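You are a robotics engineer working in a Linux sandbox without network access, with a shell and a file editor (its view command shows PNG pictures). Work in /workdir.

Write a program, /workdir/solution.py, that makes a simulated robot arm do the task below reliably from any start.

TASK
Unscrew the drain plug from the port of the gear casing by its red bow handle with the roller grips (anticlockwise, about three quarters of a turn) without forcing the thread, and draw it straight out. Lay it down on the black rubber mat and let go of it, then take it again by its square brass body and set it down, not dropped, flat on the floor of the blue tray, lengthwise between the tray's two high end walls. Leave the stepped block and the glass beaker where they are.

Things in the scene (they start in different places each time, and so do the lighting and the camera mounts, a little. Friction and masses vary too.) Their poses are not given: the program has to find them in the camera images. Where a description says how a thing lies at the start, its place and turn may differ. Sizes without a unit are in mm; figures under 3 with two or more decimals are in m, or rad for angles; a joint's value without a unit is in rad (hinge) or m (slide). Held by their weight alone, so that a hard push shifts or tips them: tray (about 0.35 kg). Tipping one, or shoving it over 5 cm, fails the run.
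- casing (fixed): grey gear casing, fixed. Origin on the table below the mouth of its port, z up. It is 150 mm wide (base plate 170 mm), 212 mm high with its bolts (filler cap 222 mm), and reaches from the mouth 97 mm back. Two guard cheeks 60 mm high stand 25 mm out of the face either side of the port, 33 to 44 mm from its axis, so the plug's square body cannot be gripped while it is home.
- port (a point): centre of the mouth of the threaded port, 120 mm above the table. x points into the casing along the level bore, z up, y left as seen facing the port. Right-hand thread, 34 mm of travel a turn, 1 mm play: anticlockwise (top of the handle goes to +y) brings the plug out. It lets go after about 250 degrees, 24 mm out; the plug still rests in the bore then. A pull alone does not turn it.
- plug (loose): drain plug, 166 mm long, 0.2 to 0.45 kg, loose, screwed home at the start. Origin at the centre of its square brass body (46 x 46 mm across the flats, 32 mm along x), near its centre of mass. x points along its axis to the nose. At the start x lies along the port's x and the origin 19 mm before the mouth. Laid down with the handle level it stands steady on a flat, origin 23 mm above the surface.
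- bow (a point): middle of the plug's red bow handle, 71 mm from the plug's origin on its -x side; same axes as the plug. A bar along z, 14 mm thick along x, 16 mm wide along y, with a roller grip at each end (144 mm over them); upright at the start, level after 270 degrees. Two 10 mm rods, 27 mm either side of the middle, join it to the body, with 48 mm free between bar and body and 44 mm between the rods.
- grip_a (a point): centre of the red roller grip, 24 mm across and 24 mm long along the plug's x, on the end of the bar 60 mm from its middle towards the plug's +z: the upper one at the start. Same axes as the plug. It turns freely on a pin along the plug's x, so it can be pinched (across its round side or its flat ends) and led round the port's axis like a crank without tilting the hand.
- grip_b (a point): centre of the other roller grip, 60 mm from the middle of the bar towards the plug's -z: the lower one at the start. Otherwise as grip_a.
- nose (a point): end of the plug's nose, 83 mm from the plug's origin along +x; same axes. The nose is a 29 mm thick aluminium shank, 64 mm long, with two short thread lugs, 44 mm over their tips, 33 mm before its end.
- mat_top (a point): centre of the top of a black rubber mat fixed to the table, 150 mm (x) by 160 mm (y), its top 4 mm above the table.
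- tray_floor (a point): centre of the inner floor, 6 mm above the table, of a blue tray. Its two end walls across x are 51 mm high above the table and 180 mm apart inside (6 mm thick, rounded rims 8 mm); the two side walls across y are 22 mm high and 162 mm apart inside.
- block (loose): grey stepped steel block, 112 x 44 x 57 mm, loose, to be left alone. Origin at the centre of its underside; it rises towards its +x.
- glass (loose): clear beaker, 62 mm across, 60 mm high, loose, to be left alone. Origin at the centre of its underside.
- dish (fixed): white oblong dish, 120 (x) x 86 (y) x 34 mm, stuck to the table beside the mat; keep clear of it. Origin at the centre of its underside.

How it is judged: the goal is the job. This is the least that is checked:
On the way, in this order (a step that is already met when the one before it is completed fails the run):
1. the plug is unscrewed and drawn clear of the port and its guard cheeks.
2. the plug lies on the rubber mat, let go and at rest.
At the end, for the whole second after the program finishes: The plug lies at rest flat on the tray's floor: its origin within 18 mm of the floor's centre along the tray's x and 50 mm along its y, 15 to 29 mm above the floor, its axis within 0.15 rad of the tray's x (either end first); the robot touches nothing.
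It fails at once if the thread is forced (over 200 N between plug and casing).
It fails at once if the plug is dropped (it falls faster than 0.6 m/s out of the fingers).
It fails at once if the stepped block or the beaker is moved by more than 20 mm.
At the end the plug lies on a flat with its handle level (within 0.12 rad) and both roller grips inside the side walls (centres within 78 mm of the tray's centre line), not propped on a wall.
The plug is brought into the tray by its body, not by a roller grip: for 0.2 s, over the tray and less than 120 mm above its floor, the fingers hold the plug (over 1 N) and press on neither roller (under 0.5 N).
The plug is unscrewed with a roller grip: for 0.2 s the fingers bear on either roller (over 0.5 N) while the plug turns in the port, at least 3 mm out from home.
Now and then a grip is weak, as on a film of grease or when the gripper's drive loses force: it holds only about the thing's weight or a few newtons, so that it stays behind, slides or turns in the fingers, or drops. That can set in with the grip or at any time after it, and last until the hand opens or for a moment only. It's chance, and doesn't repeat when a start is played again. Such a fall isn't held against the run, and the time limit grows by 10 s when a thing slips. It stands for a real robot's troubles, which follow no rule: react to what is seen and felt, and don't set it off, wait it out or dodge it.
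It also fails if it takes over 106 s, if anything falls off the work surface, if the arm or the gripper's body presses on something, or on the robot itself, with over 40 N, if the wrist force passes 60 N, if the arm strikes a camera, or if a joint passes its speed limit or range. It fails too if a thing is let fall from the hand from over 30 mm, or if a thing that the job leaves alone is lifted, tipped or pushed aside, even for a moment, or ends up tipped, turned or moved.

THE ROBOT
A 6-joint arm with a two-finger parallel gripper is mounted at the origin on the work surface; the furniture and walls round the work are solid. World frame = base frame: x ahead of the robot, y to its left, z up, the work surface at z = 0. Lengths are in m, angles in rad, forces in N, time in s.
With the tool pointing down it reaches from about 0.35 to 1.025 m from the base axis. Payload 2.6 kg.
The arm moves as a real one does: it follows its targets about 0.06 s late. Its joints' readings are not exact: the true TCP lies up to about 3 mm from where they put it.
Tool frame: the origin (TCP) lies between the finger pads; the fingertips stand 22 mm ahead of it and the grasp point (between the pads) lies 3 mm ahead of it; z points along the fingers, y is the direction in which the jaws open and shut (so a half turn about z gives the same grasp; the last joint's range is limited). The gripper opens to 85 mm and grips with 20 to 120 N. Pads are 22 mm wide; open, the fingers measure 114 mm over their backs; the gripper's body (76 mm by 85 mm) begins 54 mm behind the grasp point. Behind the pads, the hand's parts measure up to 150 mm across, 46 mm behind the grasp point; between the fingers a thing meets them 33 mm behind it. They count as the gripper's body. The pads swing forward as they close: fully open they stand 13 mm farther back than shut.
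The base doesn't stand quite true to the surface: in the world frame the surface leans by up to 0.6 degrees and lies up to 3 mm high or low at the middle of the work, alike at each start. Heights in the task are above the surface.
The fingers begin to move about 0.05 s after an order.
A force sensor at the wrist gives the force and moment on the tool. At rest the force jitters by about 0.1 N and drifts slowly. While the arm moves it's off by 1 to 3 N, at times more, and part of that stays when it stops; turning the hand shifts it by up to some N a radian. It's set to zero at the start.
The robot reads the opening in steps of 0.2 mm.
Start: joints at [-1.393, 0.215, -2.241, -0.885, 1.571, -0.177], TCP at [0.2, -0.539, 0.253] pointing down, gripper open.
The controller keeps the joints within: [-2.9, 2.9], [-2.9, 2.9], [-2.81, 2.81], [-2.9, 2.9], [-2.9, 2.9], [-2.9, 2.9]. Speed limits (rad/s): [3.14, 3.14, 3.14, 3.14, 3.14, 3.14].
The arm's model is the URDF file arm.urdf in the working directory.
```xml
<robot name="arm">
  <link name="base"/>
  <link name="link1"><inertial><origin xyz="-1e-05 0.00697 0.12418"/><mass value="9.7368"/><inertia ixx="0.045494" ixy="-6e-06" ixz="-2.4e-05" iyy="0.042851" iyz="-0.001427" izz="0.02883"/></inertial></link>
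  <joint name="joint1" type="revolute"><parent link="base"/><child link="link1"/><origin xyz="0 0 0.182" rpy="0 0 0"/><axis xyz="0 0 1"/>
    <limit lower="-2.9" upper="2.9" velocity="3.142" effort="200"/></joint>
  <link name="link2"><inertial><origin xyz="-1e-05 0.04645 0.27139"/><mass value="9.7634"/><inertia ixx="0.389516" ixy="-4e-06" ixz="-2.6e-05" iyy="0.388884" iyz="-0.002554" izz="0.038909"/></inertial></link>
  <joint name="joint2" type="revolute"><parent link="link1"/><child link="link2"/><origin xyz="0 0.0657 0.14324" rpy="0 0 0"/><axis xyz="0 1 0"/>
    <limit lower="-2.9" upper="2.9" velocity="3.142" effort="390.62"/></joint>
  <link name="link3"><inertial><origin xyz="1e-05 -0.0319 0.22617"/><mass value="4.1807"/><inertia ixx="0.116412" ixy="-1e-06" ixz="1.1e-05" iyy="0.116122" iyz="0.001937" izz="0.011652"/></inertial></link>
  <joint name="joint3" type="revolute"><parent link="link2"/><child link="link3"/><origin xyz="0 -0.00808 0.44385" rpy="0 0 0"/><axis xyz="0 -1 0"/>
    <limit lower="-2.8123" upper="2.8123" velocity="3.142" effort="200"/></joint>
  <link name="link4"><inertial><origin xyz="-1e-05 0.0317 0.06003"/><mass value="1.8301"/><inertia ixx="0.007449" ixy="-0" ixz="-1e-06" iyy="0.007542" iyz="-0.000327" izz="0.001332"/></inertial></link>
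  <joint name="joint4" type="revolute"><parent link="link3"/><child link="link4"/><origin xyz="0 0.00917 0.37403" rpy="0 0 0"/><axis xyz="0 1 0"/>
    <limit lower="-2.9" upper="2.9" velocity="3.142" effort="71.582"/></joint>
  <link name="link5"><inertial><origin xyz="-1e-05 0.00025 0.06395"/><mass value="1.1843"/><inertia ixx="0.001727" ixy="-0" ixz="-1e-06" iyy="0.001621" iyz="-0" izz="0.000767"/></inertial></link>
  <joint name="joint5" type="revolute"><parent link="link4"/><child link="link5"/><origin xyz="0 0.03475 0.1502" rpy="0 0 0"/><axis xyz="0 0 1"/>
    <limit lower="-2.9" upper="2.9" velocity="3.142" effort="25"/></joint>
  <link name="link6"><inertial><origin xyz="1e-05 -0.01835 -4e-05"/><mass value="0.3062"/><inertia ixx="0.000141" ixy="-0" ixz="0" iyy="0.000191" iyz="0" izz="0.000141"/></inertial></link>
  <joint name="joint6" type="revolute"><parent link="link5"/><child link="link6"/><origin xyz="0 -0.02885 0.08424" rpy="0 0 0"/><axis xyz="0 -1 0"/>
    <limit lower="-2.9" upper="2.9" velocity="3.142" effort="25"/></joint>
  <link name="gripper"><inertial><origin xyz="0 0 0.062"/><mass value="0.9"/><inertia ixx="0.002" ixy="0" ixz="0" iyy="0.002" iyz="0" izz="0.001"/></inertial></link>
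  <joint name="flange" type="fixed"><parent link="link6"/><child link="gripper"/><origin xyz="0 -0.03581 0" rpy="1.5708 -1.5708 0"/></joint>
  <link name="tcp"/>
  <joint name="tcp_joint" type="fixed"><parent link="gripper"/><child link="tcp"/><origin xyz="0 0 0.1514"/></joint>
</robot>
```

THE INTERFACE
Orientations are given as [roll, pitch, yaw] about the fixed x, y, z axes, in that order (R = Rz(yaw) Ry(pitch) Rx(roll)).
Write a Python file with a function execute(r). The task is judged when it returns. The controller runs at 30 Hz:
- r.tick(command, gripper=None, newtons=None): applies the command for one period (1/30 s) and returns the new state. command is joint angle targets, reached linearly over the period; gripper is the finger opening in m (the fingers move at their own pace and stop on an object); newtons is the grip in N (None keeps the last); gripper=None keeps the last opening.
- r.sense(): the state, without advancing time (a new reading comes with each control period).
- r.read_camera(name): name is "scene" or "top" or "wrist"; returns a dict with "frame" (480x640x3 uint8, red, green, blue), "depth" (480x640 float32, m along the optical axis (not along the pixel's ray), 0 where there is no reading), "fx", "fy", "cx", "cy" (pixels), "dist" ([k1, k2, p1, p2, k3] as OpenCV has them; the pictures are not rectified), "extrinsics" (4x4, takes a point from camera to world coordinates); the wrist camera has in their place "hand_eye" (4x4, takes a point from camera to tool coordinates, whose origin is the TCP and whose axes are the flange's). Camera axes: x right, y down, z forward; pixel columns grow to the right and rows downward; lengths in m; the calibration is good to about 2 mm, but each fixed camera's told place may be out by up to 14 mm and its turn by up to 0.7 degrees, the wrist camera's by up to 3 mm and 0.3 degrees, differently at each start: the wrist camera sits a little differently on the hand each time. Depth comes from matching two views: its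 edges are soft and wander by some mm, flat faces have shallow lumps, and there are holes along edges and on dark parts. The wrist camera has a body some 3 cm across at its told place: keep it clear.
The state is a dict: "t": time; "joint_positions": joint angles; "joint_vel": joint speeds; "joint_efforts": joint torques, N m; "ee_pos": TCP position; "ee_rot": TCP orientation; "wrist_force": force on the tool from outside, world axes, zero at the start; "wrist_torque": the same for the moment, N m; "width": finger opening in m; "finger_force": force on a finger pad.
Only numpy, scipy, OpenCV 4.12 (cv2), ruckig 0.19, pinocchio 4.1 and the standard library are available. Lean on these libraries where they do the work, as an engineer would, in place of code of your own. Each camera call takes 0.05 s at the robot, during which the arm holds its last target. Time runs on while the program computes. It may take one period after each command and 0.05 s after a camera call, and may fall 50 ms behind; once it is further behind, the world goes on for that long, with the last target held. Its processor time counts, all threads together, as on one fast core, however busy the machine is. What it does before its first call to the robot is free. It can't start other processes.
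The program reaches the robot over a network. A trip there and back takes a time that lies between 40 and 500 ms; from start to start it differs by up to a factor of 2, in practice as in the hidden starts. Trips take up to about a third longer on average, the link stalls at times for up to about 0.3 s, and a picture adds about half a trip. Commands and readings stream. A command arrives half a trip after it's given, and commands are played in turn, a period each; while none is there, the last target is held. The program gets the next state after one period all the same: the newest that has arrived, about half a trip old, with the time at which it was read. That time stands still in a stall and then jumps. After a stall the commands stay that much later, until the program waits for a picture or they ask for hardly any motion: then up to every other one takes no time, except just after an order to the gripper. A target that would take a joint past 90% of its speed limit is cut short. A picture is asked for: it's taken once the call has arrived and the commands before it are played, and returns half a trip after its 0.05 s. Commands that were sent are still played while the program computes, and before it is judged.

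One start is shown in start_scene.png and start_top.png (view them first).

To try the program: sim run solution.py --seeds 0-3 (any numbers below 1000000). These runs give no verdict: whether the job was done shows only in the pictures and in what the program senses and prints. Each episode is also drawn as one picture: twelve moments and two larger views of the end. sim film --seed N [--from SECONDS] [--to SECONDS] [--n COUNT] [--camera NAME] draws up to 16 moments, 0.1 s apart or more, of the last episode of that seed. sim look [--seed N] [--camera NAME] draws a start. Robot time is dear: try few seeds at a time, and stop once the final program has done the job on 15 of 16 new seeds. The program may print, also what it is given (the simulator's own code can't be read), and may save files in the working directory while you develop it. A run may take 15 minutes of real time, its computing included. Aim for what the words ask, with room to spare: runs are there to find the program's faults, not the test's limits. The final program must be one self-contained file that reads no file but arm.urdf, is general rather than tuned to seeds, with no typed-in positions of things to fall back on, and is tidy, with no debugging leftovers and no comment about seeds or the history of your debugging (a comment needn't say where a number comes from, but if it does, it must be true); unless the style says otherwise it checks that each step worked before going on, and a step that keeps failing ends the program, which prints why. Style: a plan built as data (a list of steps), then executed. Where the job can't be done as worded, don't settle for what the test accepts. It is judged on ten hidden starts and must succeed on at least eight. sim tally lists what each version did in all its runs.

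View /workdir/start_scene.png

View /workdir/start_top.png

```bash
cd /workdir; ls -la; cat arm.urdf | head -5; sim --help; sim run --help; sim film --help; sim look --help; nproc; python3 -c "import cv2,pinocchio,ruckig,scipy;print(scipy.__version__)"; python3 -c "import matplotlib"
```

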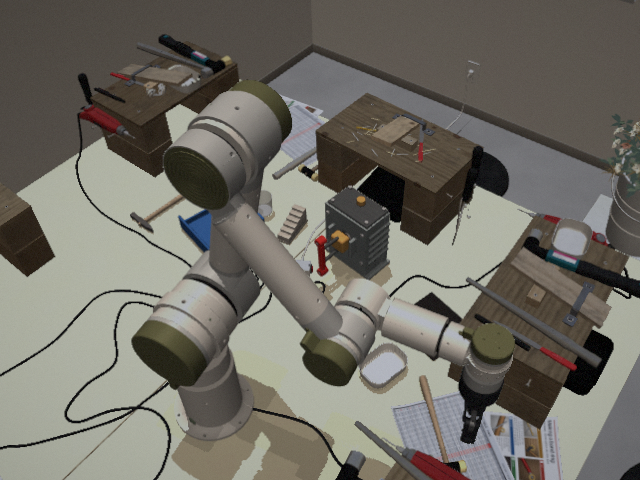

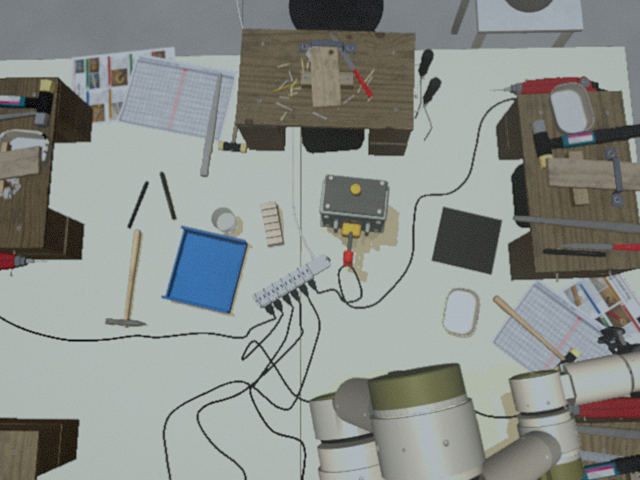

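```text
total 1000
drwxr-xr-x  3 agent agent   4096 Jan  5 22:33 .
drwxr-xr-x 23 root  root    4096 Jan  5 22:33 ..
-rw-r--r--  1 agent agent   3045 Jan  1  1970 arm.urdf
drwxr-xr-x  2 agent agent   4096 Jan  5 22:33 pics
-rw-r--r--  1 agent agent 497007 Jan  1  1970 start_scene.png
-rw-r--r--  1 agent agent 505170 Jan  1  1970 start_top.png
<robot name="arm">
  <link name="base"/>
  <link name="link1"><inertial><origin xyz="-1e-05 0.00697 0.12418"/><mass value="9.7368"/><inertia ixx="0.045494" ixy="-6e-06" ixz="-2.4e-05" iyy="0.042851" iyz="-0.001427" izz="0.02883"/></inertial></link>
  <joint name="joint1" type="revolute"><parent link="base"/><child link="link1"/><origin xyz="0 0 0.182" rpy="0 0 0"/><axis xyz="0 0 1"/>
    <limit lower="-2.9" upper="2.9" velocity="3.142" effort="200"/></joint>
usage: sim [-h] {run,look,film,tally} ...

positional arguments:
  {run,look,film,tally}

options:
  -h, --help            show this help message and exit
usage: sim run [-h] [--seeds SEEDS] [--film] program

positional arguments:
  program

options:
  -h, --help     show this help message and exit
  --seeds SEEDS
  --film
usage: sim film [-h] [--seed SEED] [--from START] [--to STOP] [--n N]
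                [--camera CAMERA]

options:
  -h, --help       show this help message and exit
  --seed SEED
  --from START
  --to STOP
  --n N
  --camera CAMERA
usage: sim look [-h] [--seed SEED] [--camera CAMERA]

options:
  -h, --help       show this help message and exit
  --seed SEED
  --camera CAMERA
4
1.16.1
Traceback (most recent call last):
  File "<string>", line 1, in <module>
    import matplotlib
ModuleNotFoundError: No module named 'matplotlib'
```

```bash
cd /workdir; for s in 1 2 3 4 5 6; do sim look --seed $s --camera top; done; sim look --seed 1 --camera wrist; sim look --seed 1; ls pics; sim tally
```

```text
picture: /workdir/pics/look_1.png
picture: /workdir/pics/look_2.png
picture: /workdir/pics/look_3.png
picture: /workdir/pics/look_4.png
picture: /workdir/pics/look_5.png
picture: /workdir/pics/look_6.png
picture: /workdir/pics/look_7.png
picture: /workdir/pics/look_8.png
look_1.png
look_2.png
look_3.png
look_4.png
look_5.png
look_6.png
look_7.png
look_8.png
no runs yet
```

```bash
cd /workdir; python3 -c "
import cv2,numpy as np
I=[cv2.imread(f'pics/look_{i}.png') for i in range(1,9)]
print([i.shape for i in I])
I=[cv2.resize(i,(640,480)) for i in I]
cv2.imwrite('m.png',np.vstack([np.hstack(I[:3]),np.hstack(I[3:6]),np.hstack(I[6:]+[I[0]*0])]))"
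```

View /workdir/m.png

```text
[(480, 640, 3), (480, 640, 3), (480, 640, 3), (480, 640, 3), (480, 640, 3), (480, 640, 3), (480, 640, 3), (480, 640, 3)]
```

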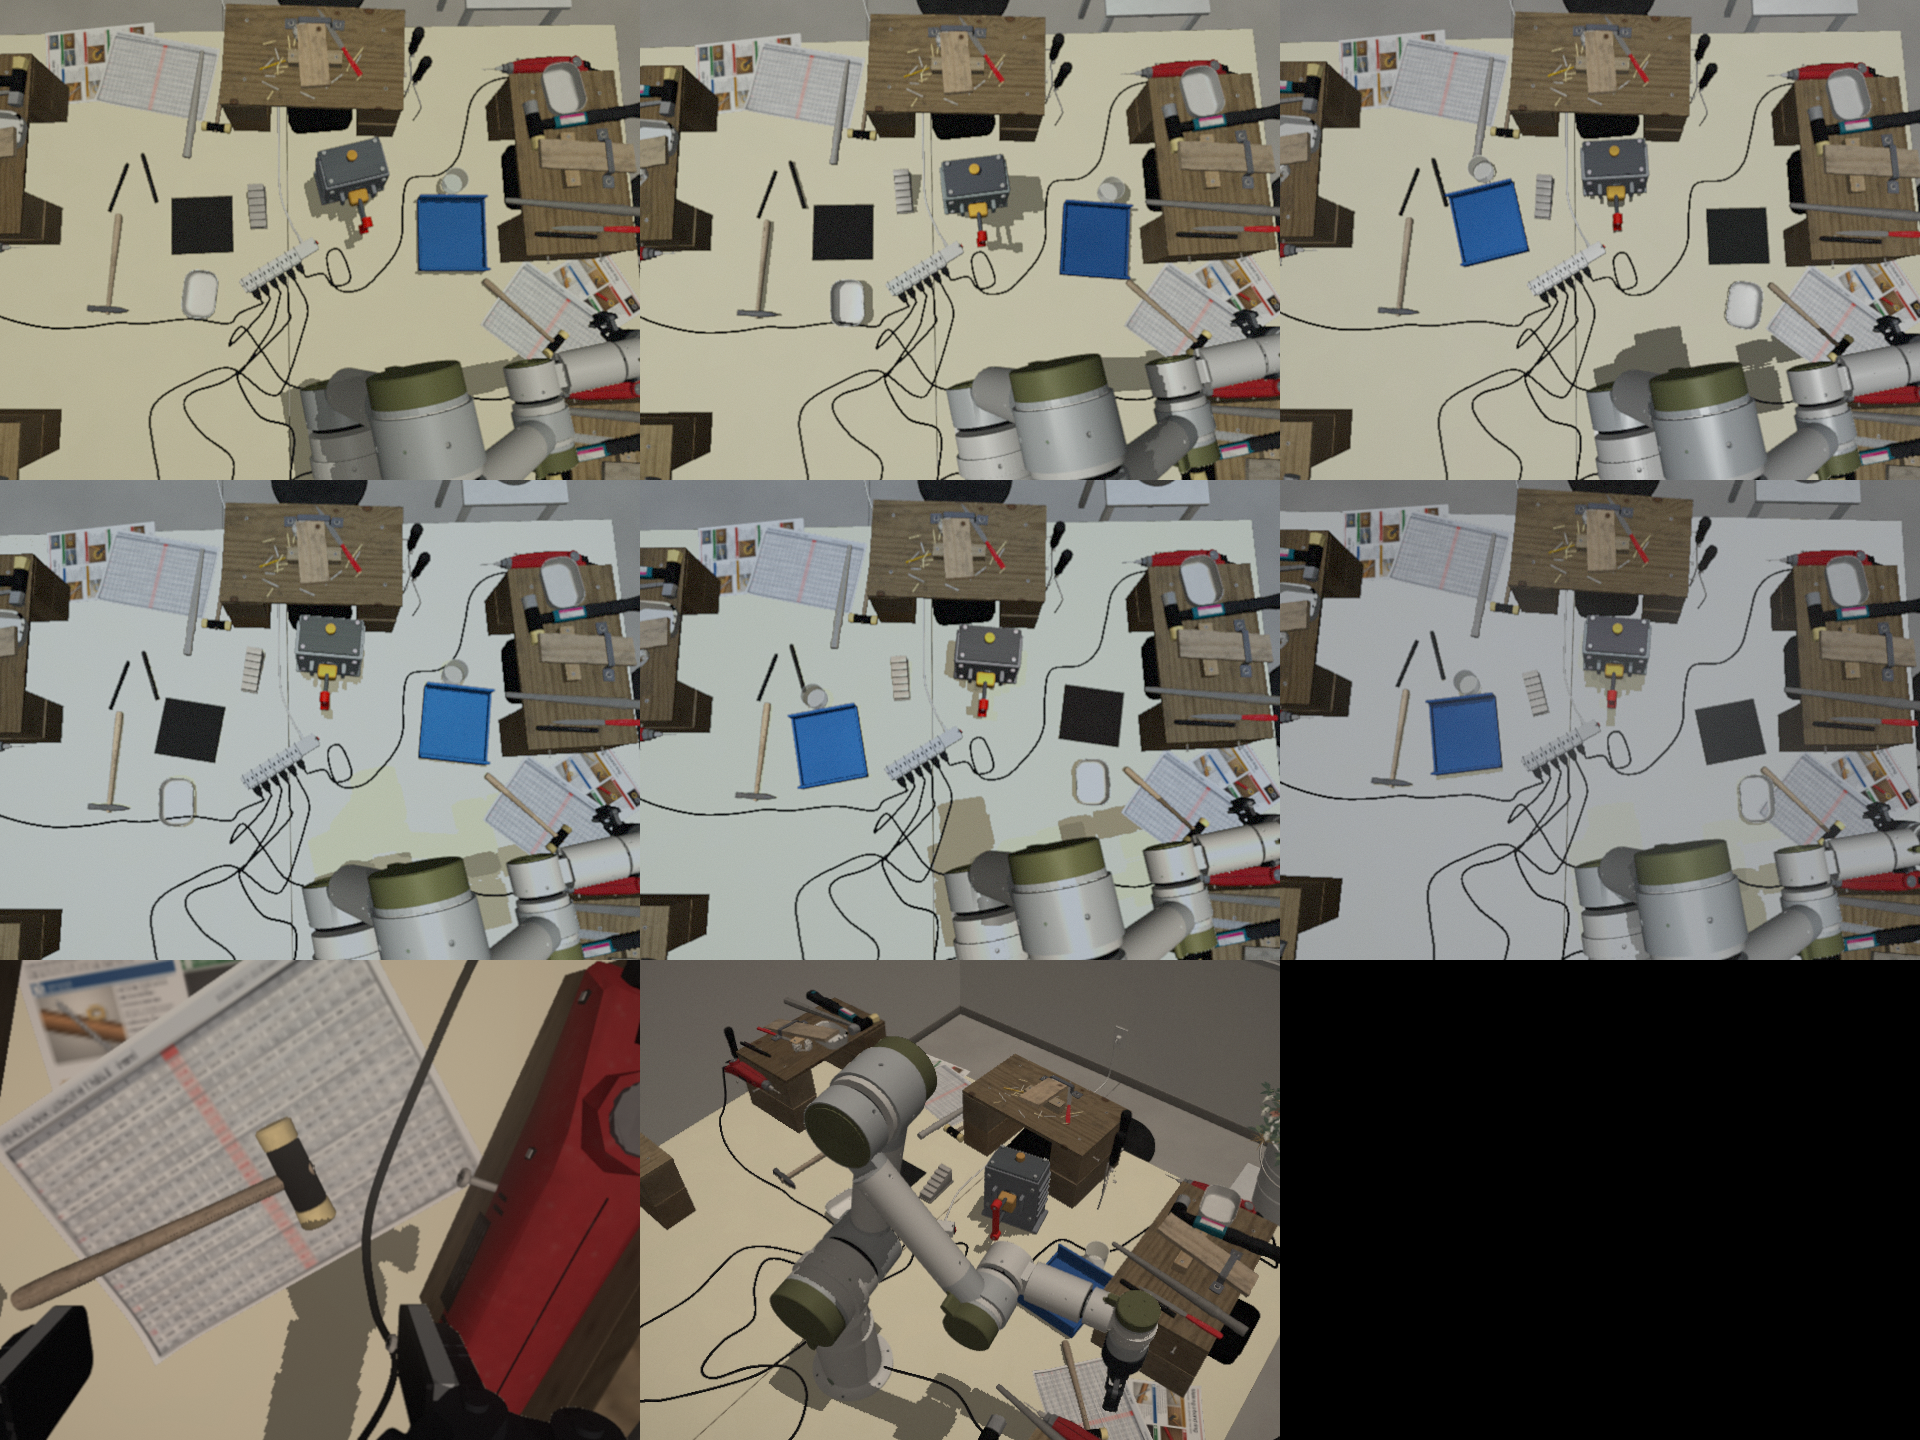

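```bash
cd /workdir; mkdir -p d; cat > p0.py <<'E'
import pickle,numpy as np,time,os
def execute(r):
    s=r.sense(); print(s)
    D={n:r.read_camera(n) for n in ('scene','top','wrist')}
    for n,c in D.items(): print(n,{k:(np.round(v,4).tolist()) for k,v in c.items() if k not in('frame','depth')})
    D['s']=s
    q=s['joint_positions']
    for i in range(45):
        s=r.tick(q,gripper=0.0 if i==3 else None); print(i,round(s['t'],3),s['width'],s['finger_force'])
    D['closed']=r.read_camera('wrist')
    pickle.dump(D,open('d/p0_%d.pkl'%len(os.listdir('d')),'wb'))
E
sim run p0.py --seeds 0; ls d
```

```text
seed 0: ran (3.67 s)
  peaks (forces smoothed over 0.04 s; joint_speed as a share of its limit): {'wrist_N': 0.07, 'joint_speed': 0.0}
  printed:
    {'t': 0.0, 'joint_positions': array([-1.39253964,  0.21504797, -2.24104666, -0.88052208,  1.57078293,
           -0.17751548]), 'joint_vel': array([ 0.00199695, -0.00114986, -0.00109964, -0.00060238, -0.00129333,
           -0.00016148]), 'joint_efforts': array([ 2.36088646e-01, -5.69923665e+01,  3.14115806e+01, -6.64449956e+00,
           -4.91017820e-04,  2.33303336e-02]), 'ee_pos': array([ 0.20009354, -0.53794809,  0.25215109]), 'ee_rot': array([-3.14076243,  0.00470354, -1.21502218]), 'wrist_force': array([0., 0., 0.]), 'wrist_torque': array([-5.28448430e-05, -7.43543824e-04,  4.49777392e-04]), 'finger_force': 0.0, 'width': 0.08532}
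    scene {'fx': 645.7008, 'fy': 645.7008, 'cx': 326.5891, 'cy': 233.2067, 'dist': [-0.0485, 0.0, 0.0, 0.0, 0.0], 'extrinsics': [[0.6107, -0.5967, 0.5206, -0.4189], [-0.7909, -0.4278, 0.4375, -0.7126], [-0.0384, -0.6789, -0.7332, 1.3854], [0.0, 0.0, 0.0, 1.0]]}
    top {'fx': 589.923, 'fy': 589.923, 'cx': 325.4376, 'cy': 230.786, 'dist': [-0.0124, 0.0, 0.0, 0.0, 0.0], 'extrinsics': [[-0.0031, -0.9877, 0.1563, 0.2855], [-1.0, 0.0034, 0.002, 0.0626], [-0.0025, -0.1563, -0.9877, 1.523], [0.0, 0.0, 0.0, 1.0]]}
    wrist {'fx': 524.2664, 'fy': 524.2664, 'cx': 318.5262, 'cy': 244.0753, 'dist': [0.0232, 0.0, 0.0, 0.0, 0.0], 'hand_eye': [[0.001, -0.9535, -0.3015, 0.0762], [1.0, 0.0008, 0.0007, 0.0189], [-0.0004, -0.3015, 0.9535, -0.1206], [0.0, 0.0, 0.0, 1.0]]}
    0 0.625 0.08532 0.0
    1 0.65 0.08532 0.0
    2 0.692 0.08532 0.0
    3 0.717 0.08532 0.0
    4 0.717 0.08532 0.0
    5 0.783 0.08532 0.0
    6 0.817 0.08532 0.0
    7 0.858 0.08532 0.0
    8 0.9 0.08294399999999999 0.0
    9 0.933 0.07884 0.0
    10 0.95 0.07646399999999999 0.0
    11 0.983 0.072144 0.0
    12 1.033 0.065016 0.0
    13 1.067 0.060264 0.0
    14 1.092 0.056591999999999996 0.0
    15 1.133 0.050328 0.0
    16 1.15 0.047736 0.0
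    17 1.2 0.039959999999999996 0.0
    18 1.217 0.037368 0.0
    19 1.258 0.030888 0.0
    20 1.292 0.025488 0.0
    21 1.325 0.020304 0.0
    22 1.358 0.014903999999999999 0.0
    23 1.375 0.012312 0.0
    24 1.433 0.003456 0.0
    25 1.45 0.00108 0.0
    26 1.492 0.0 0.0
    27 1.508 0.0 0.0
    28 1.542 0.0 0.0
    29 1.6 0.0 0.0
    30 1.617 0.0 0.0
    31 1.65 0.0 0.0
    32 1.7 0.0 0.0
    33 1.725 0.0 0.0
    34 1.758 0.0 0.0
    35 1.792 0.0 0.0
    36 1.833 0.0 0.0
    37 1.867 0.0 0.0
    38 1.892 0.0 0.0
    39 1.933 0.0 0.0
    40 1.958 0.0 0.0
    41 2.0 0.0 0.0
    42 2.017 0.0 0.0
    43 2.05 0.0 0.0
    44 2.1 0.0 0.0
seed 0 drawn, picture: /workdir/pics/film_1_0.png
1 run
p0_0.pkl
```

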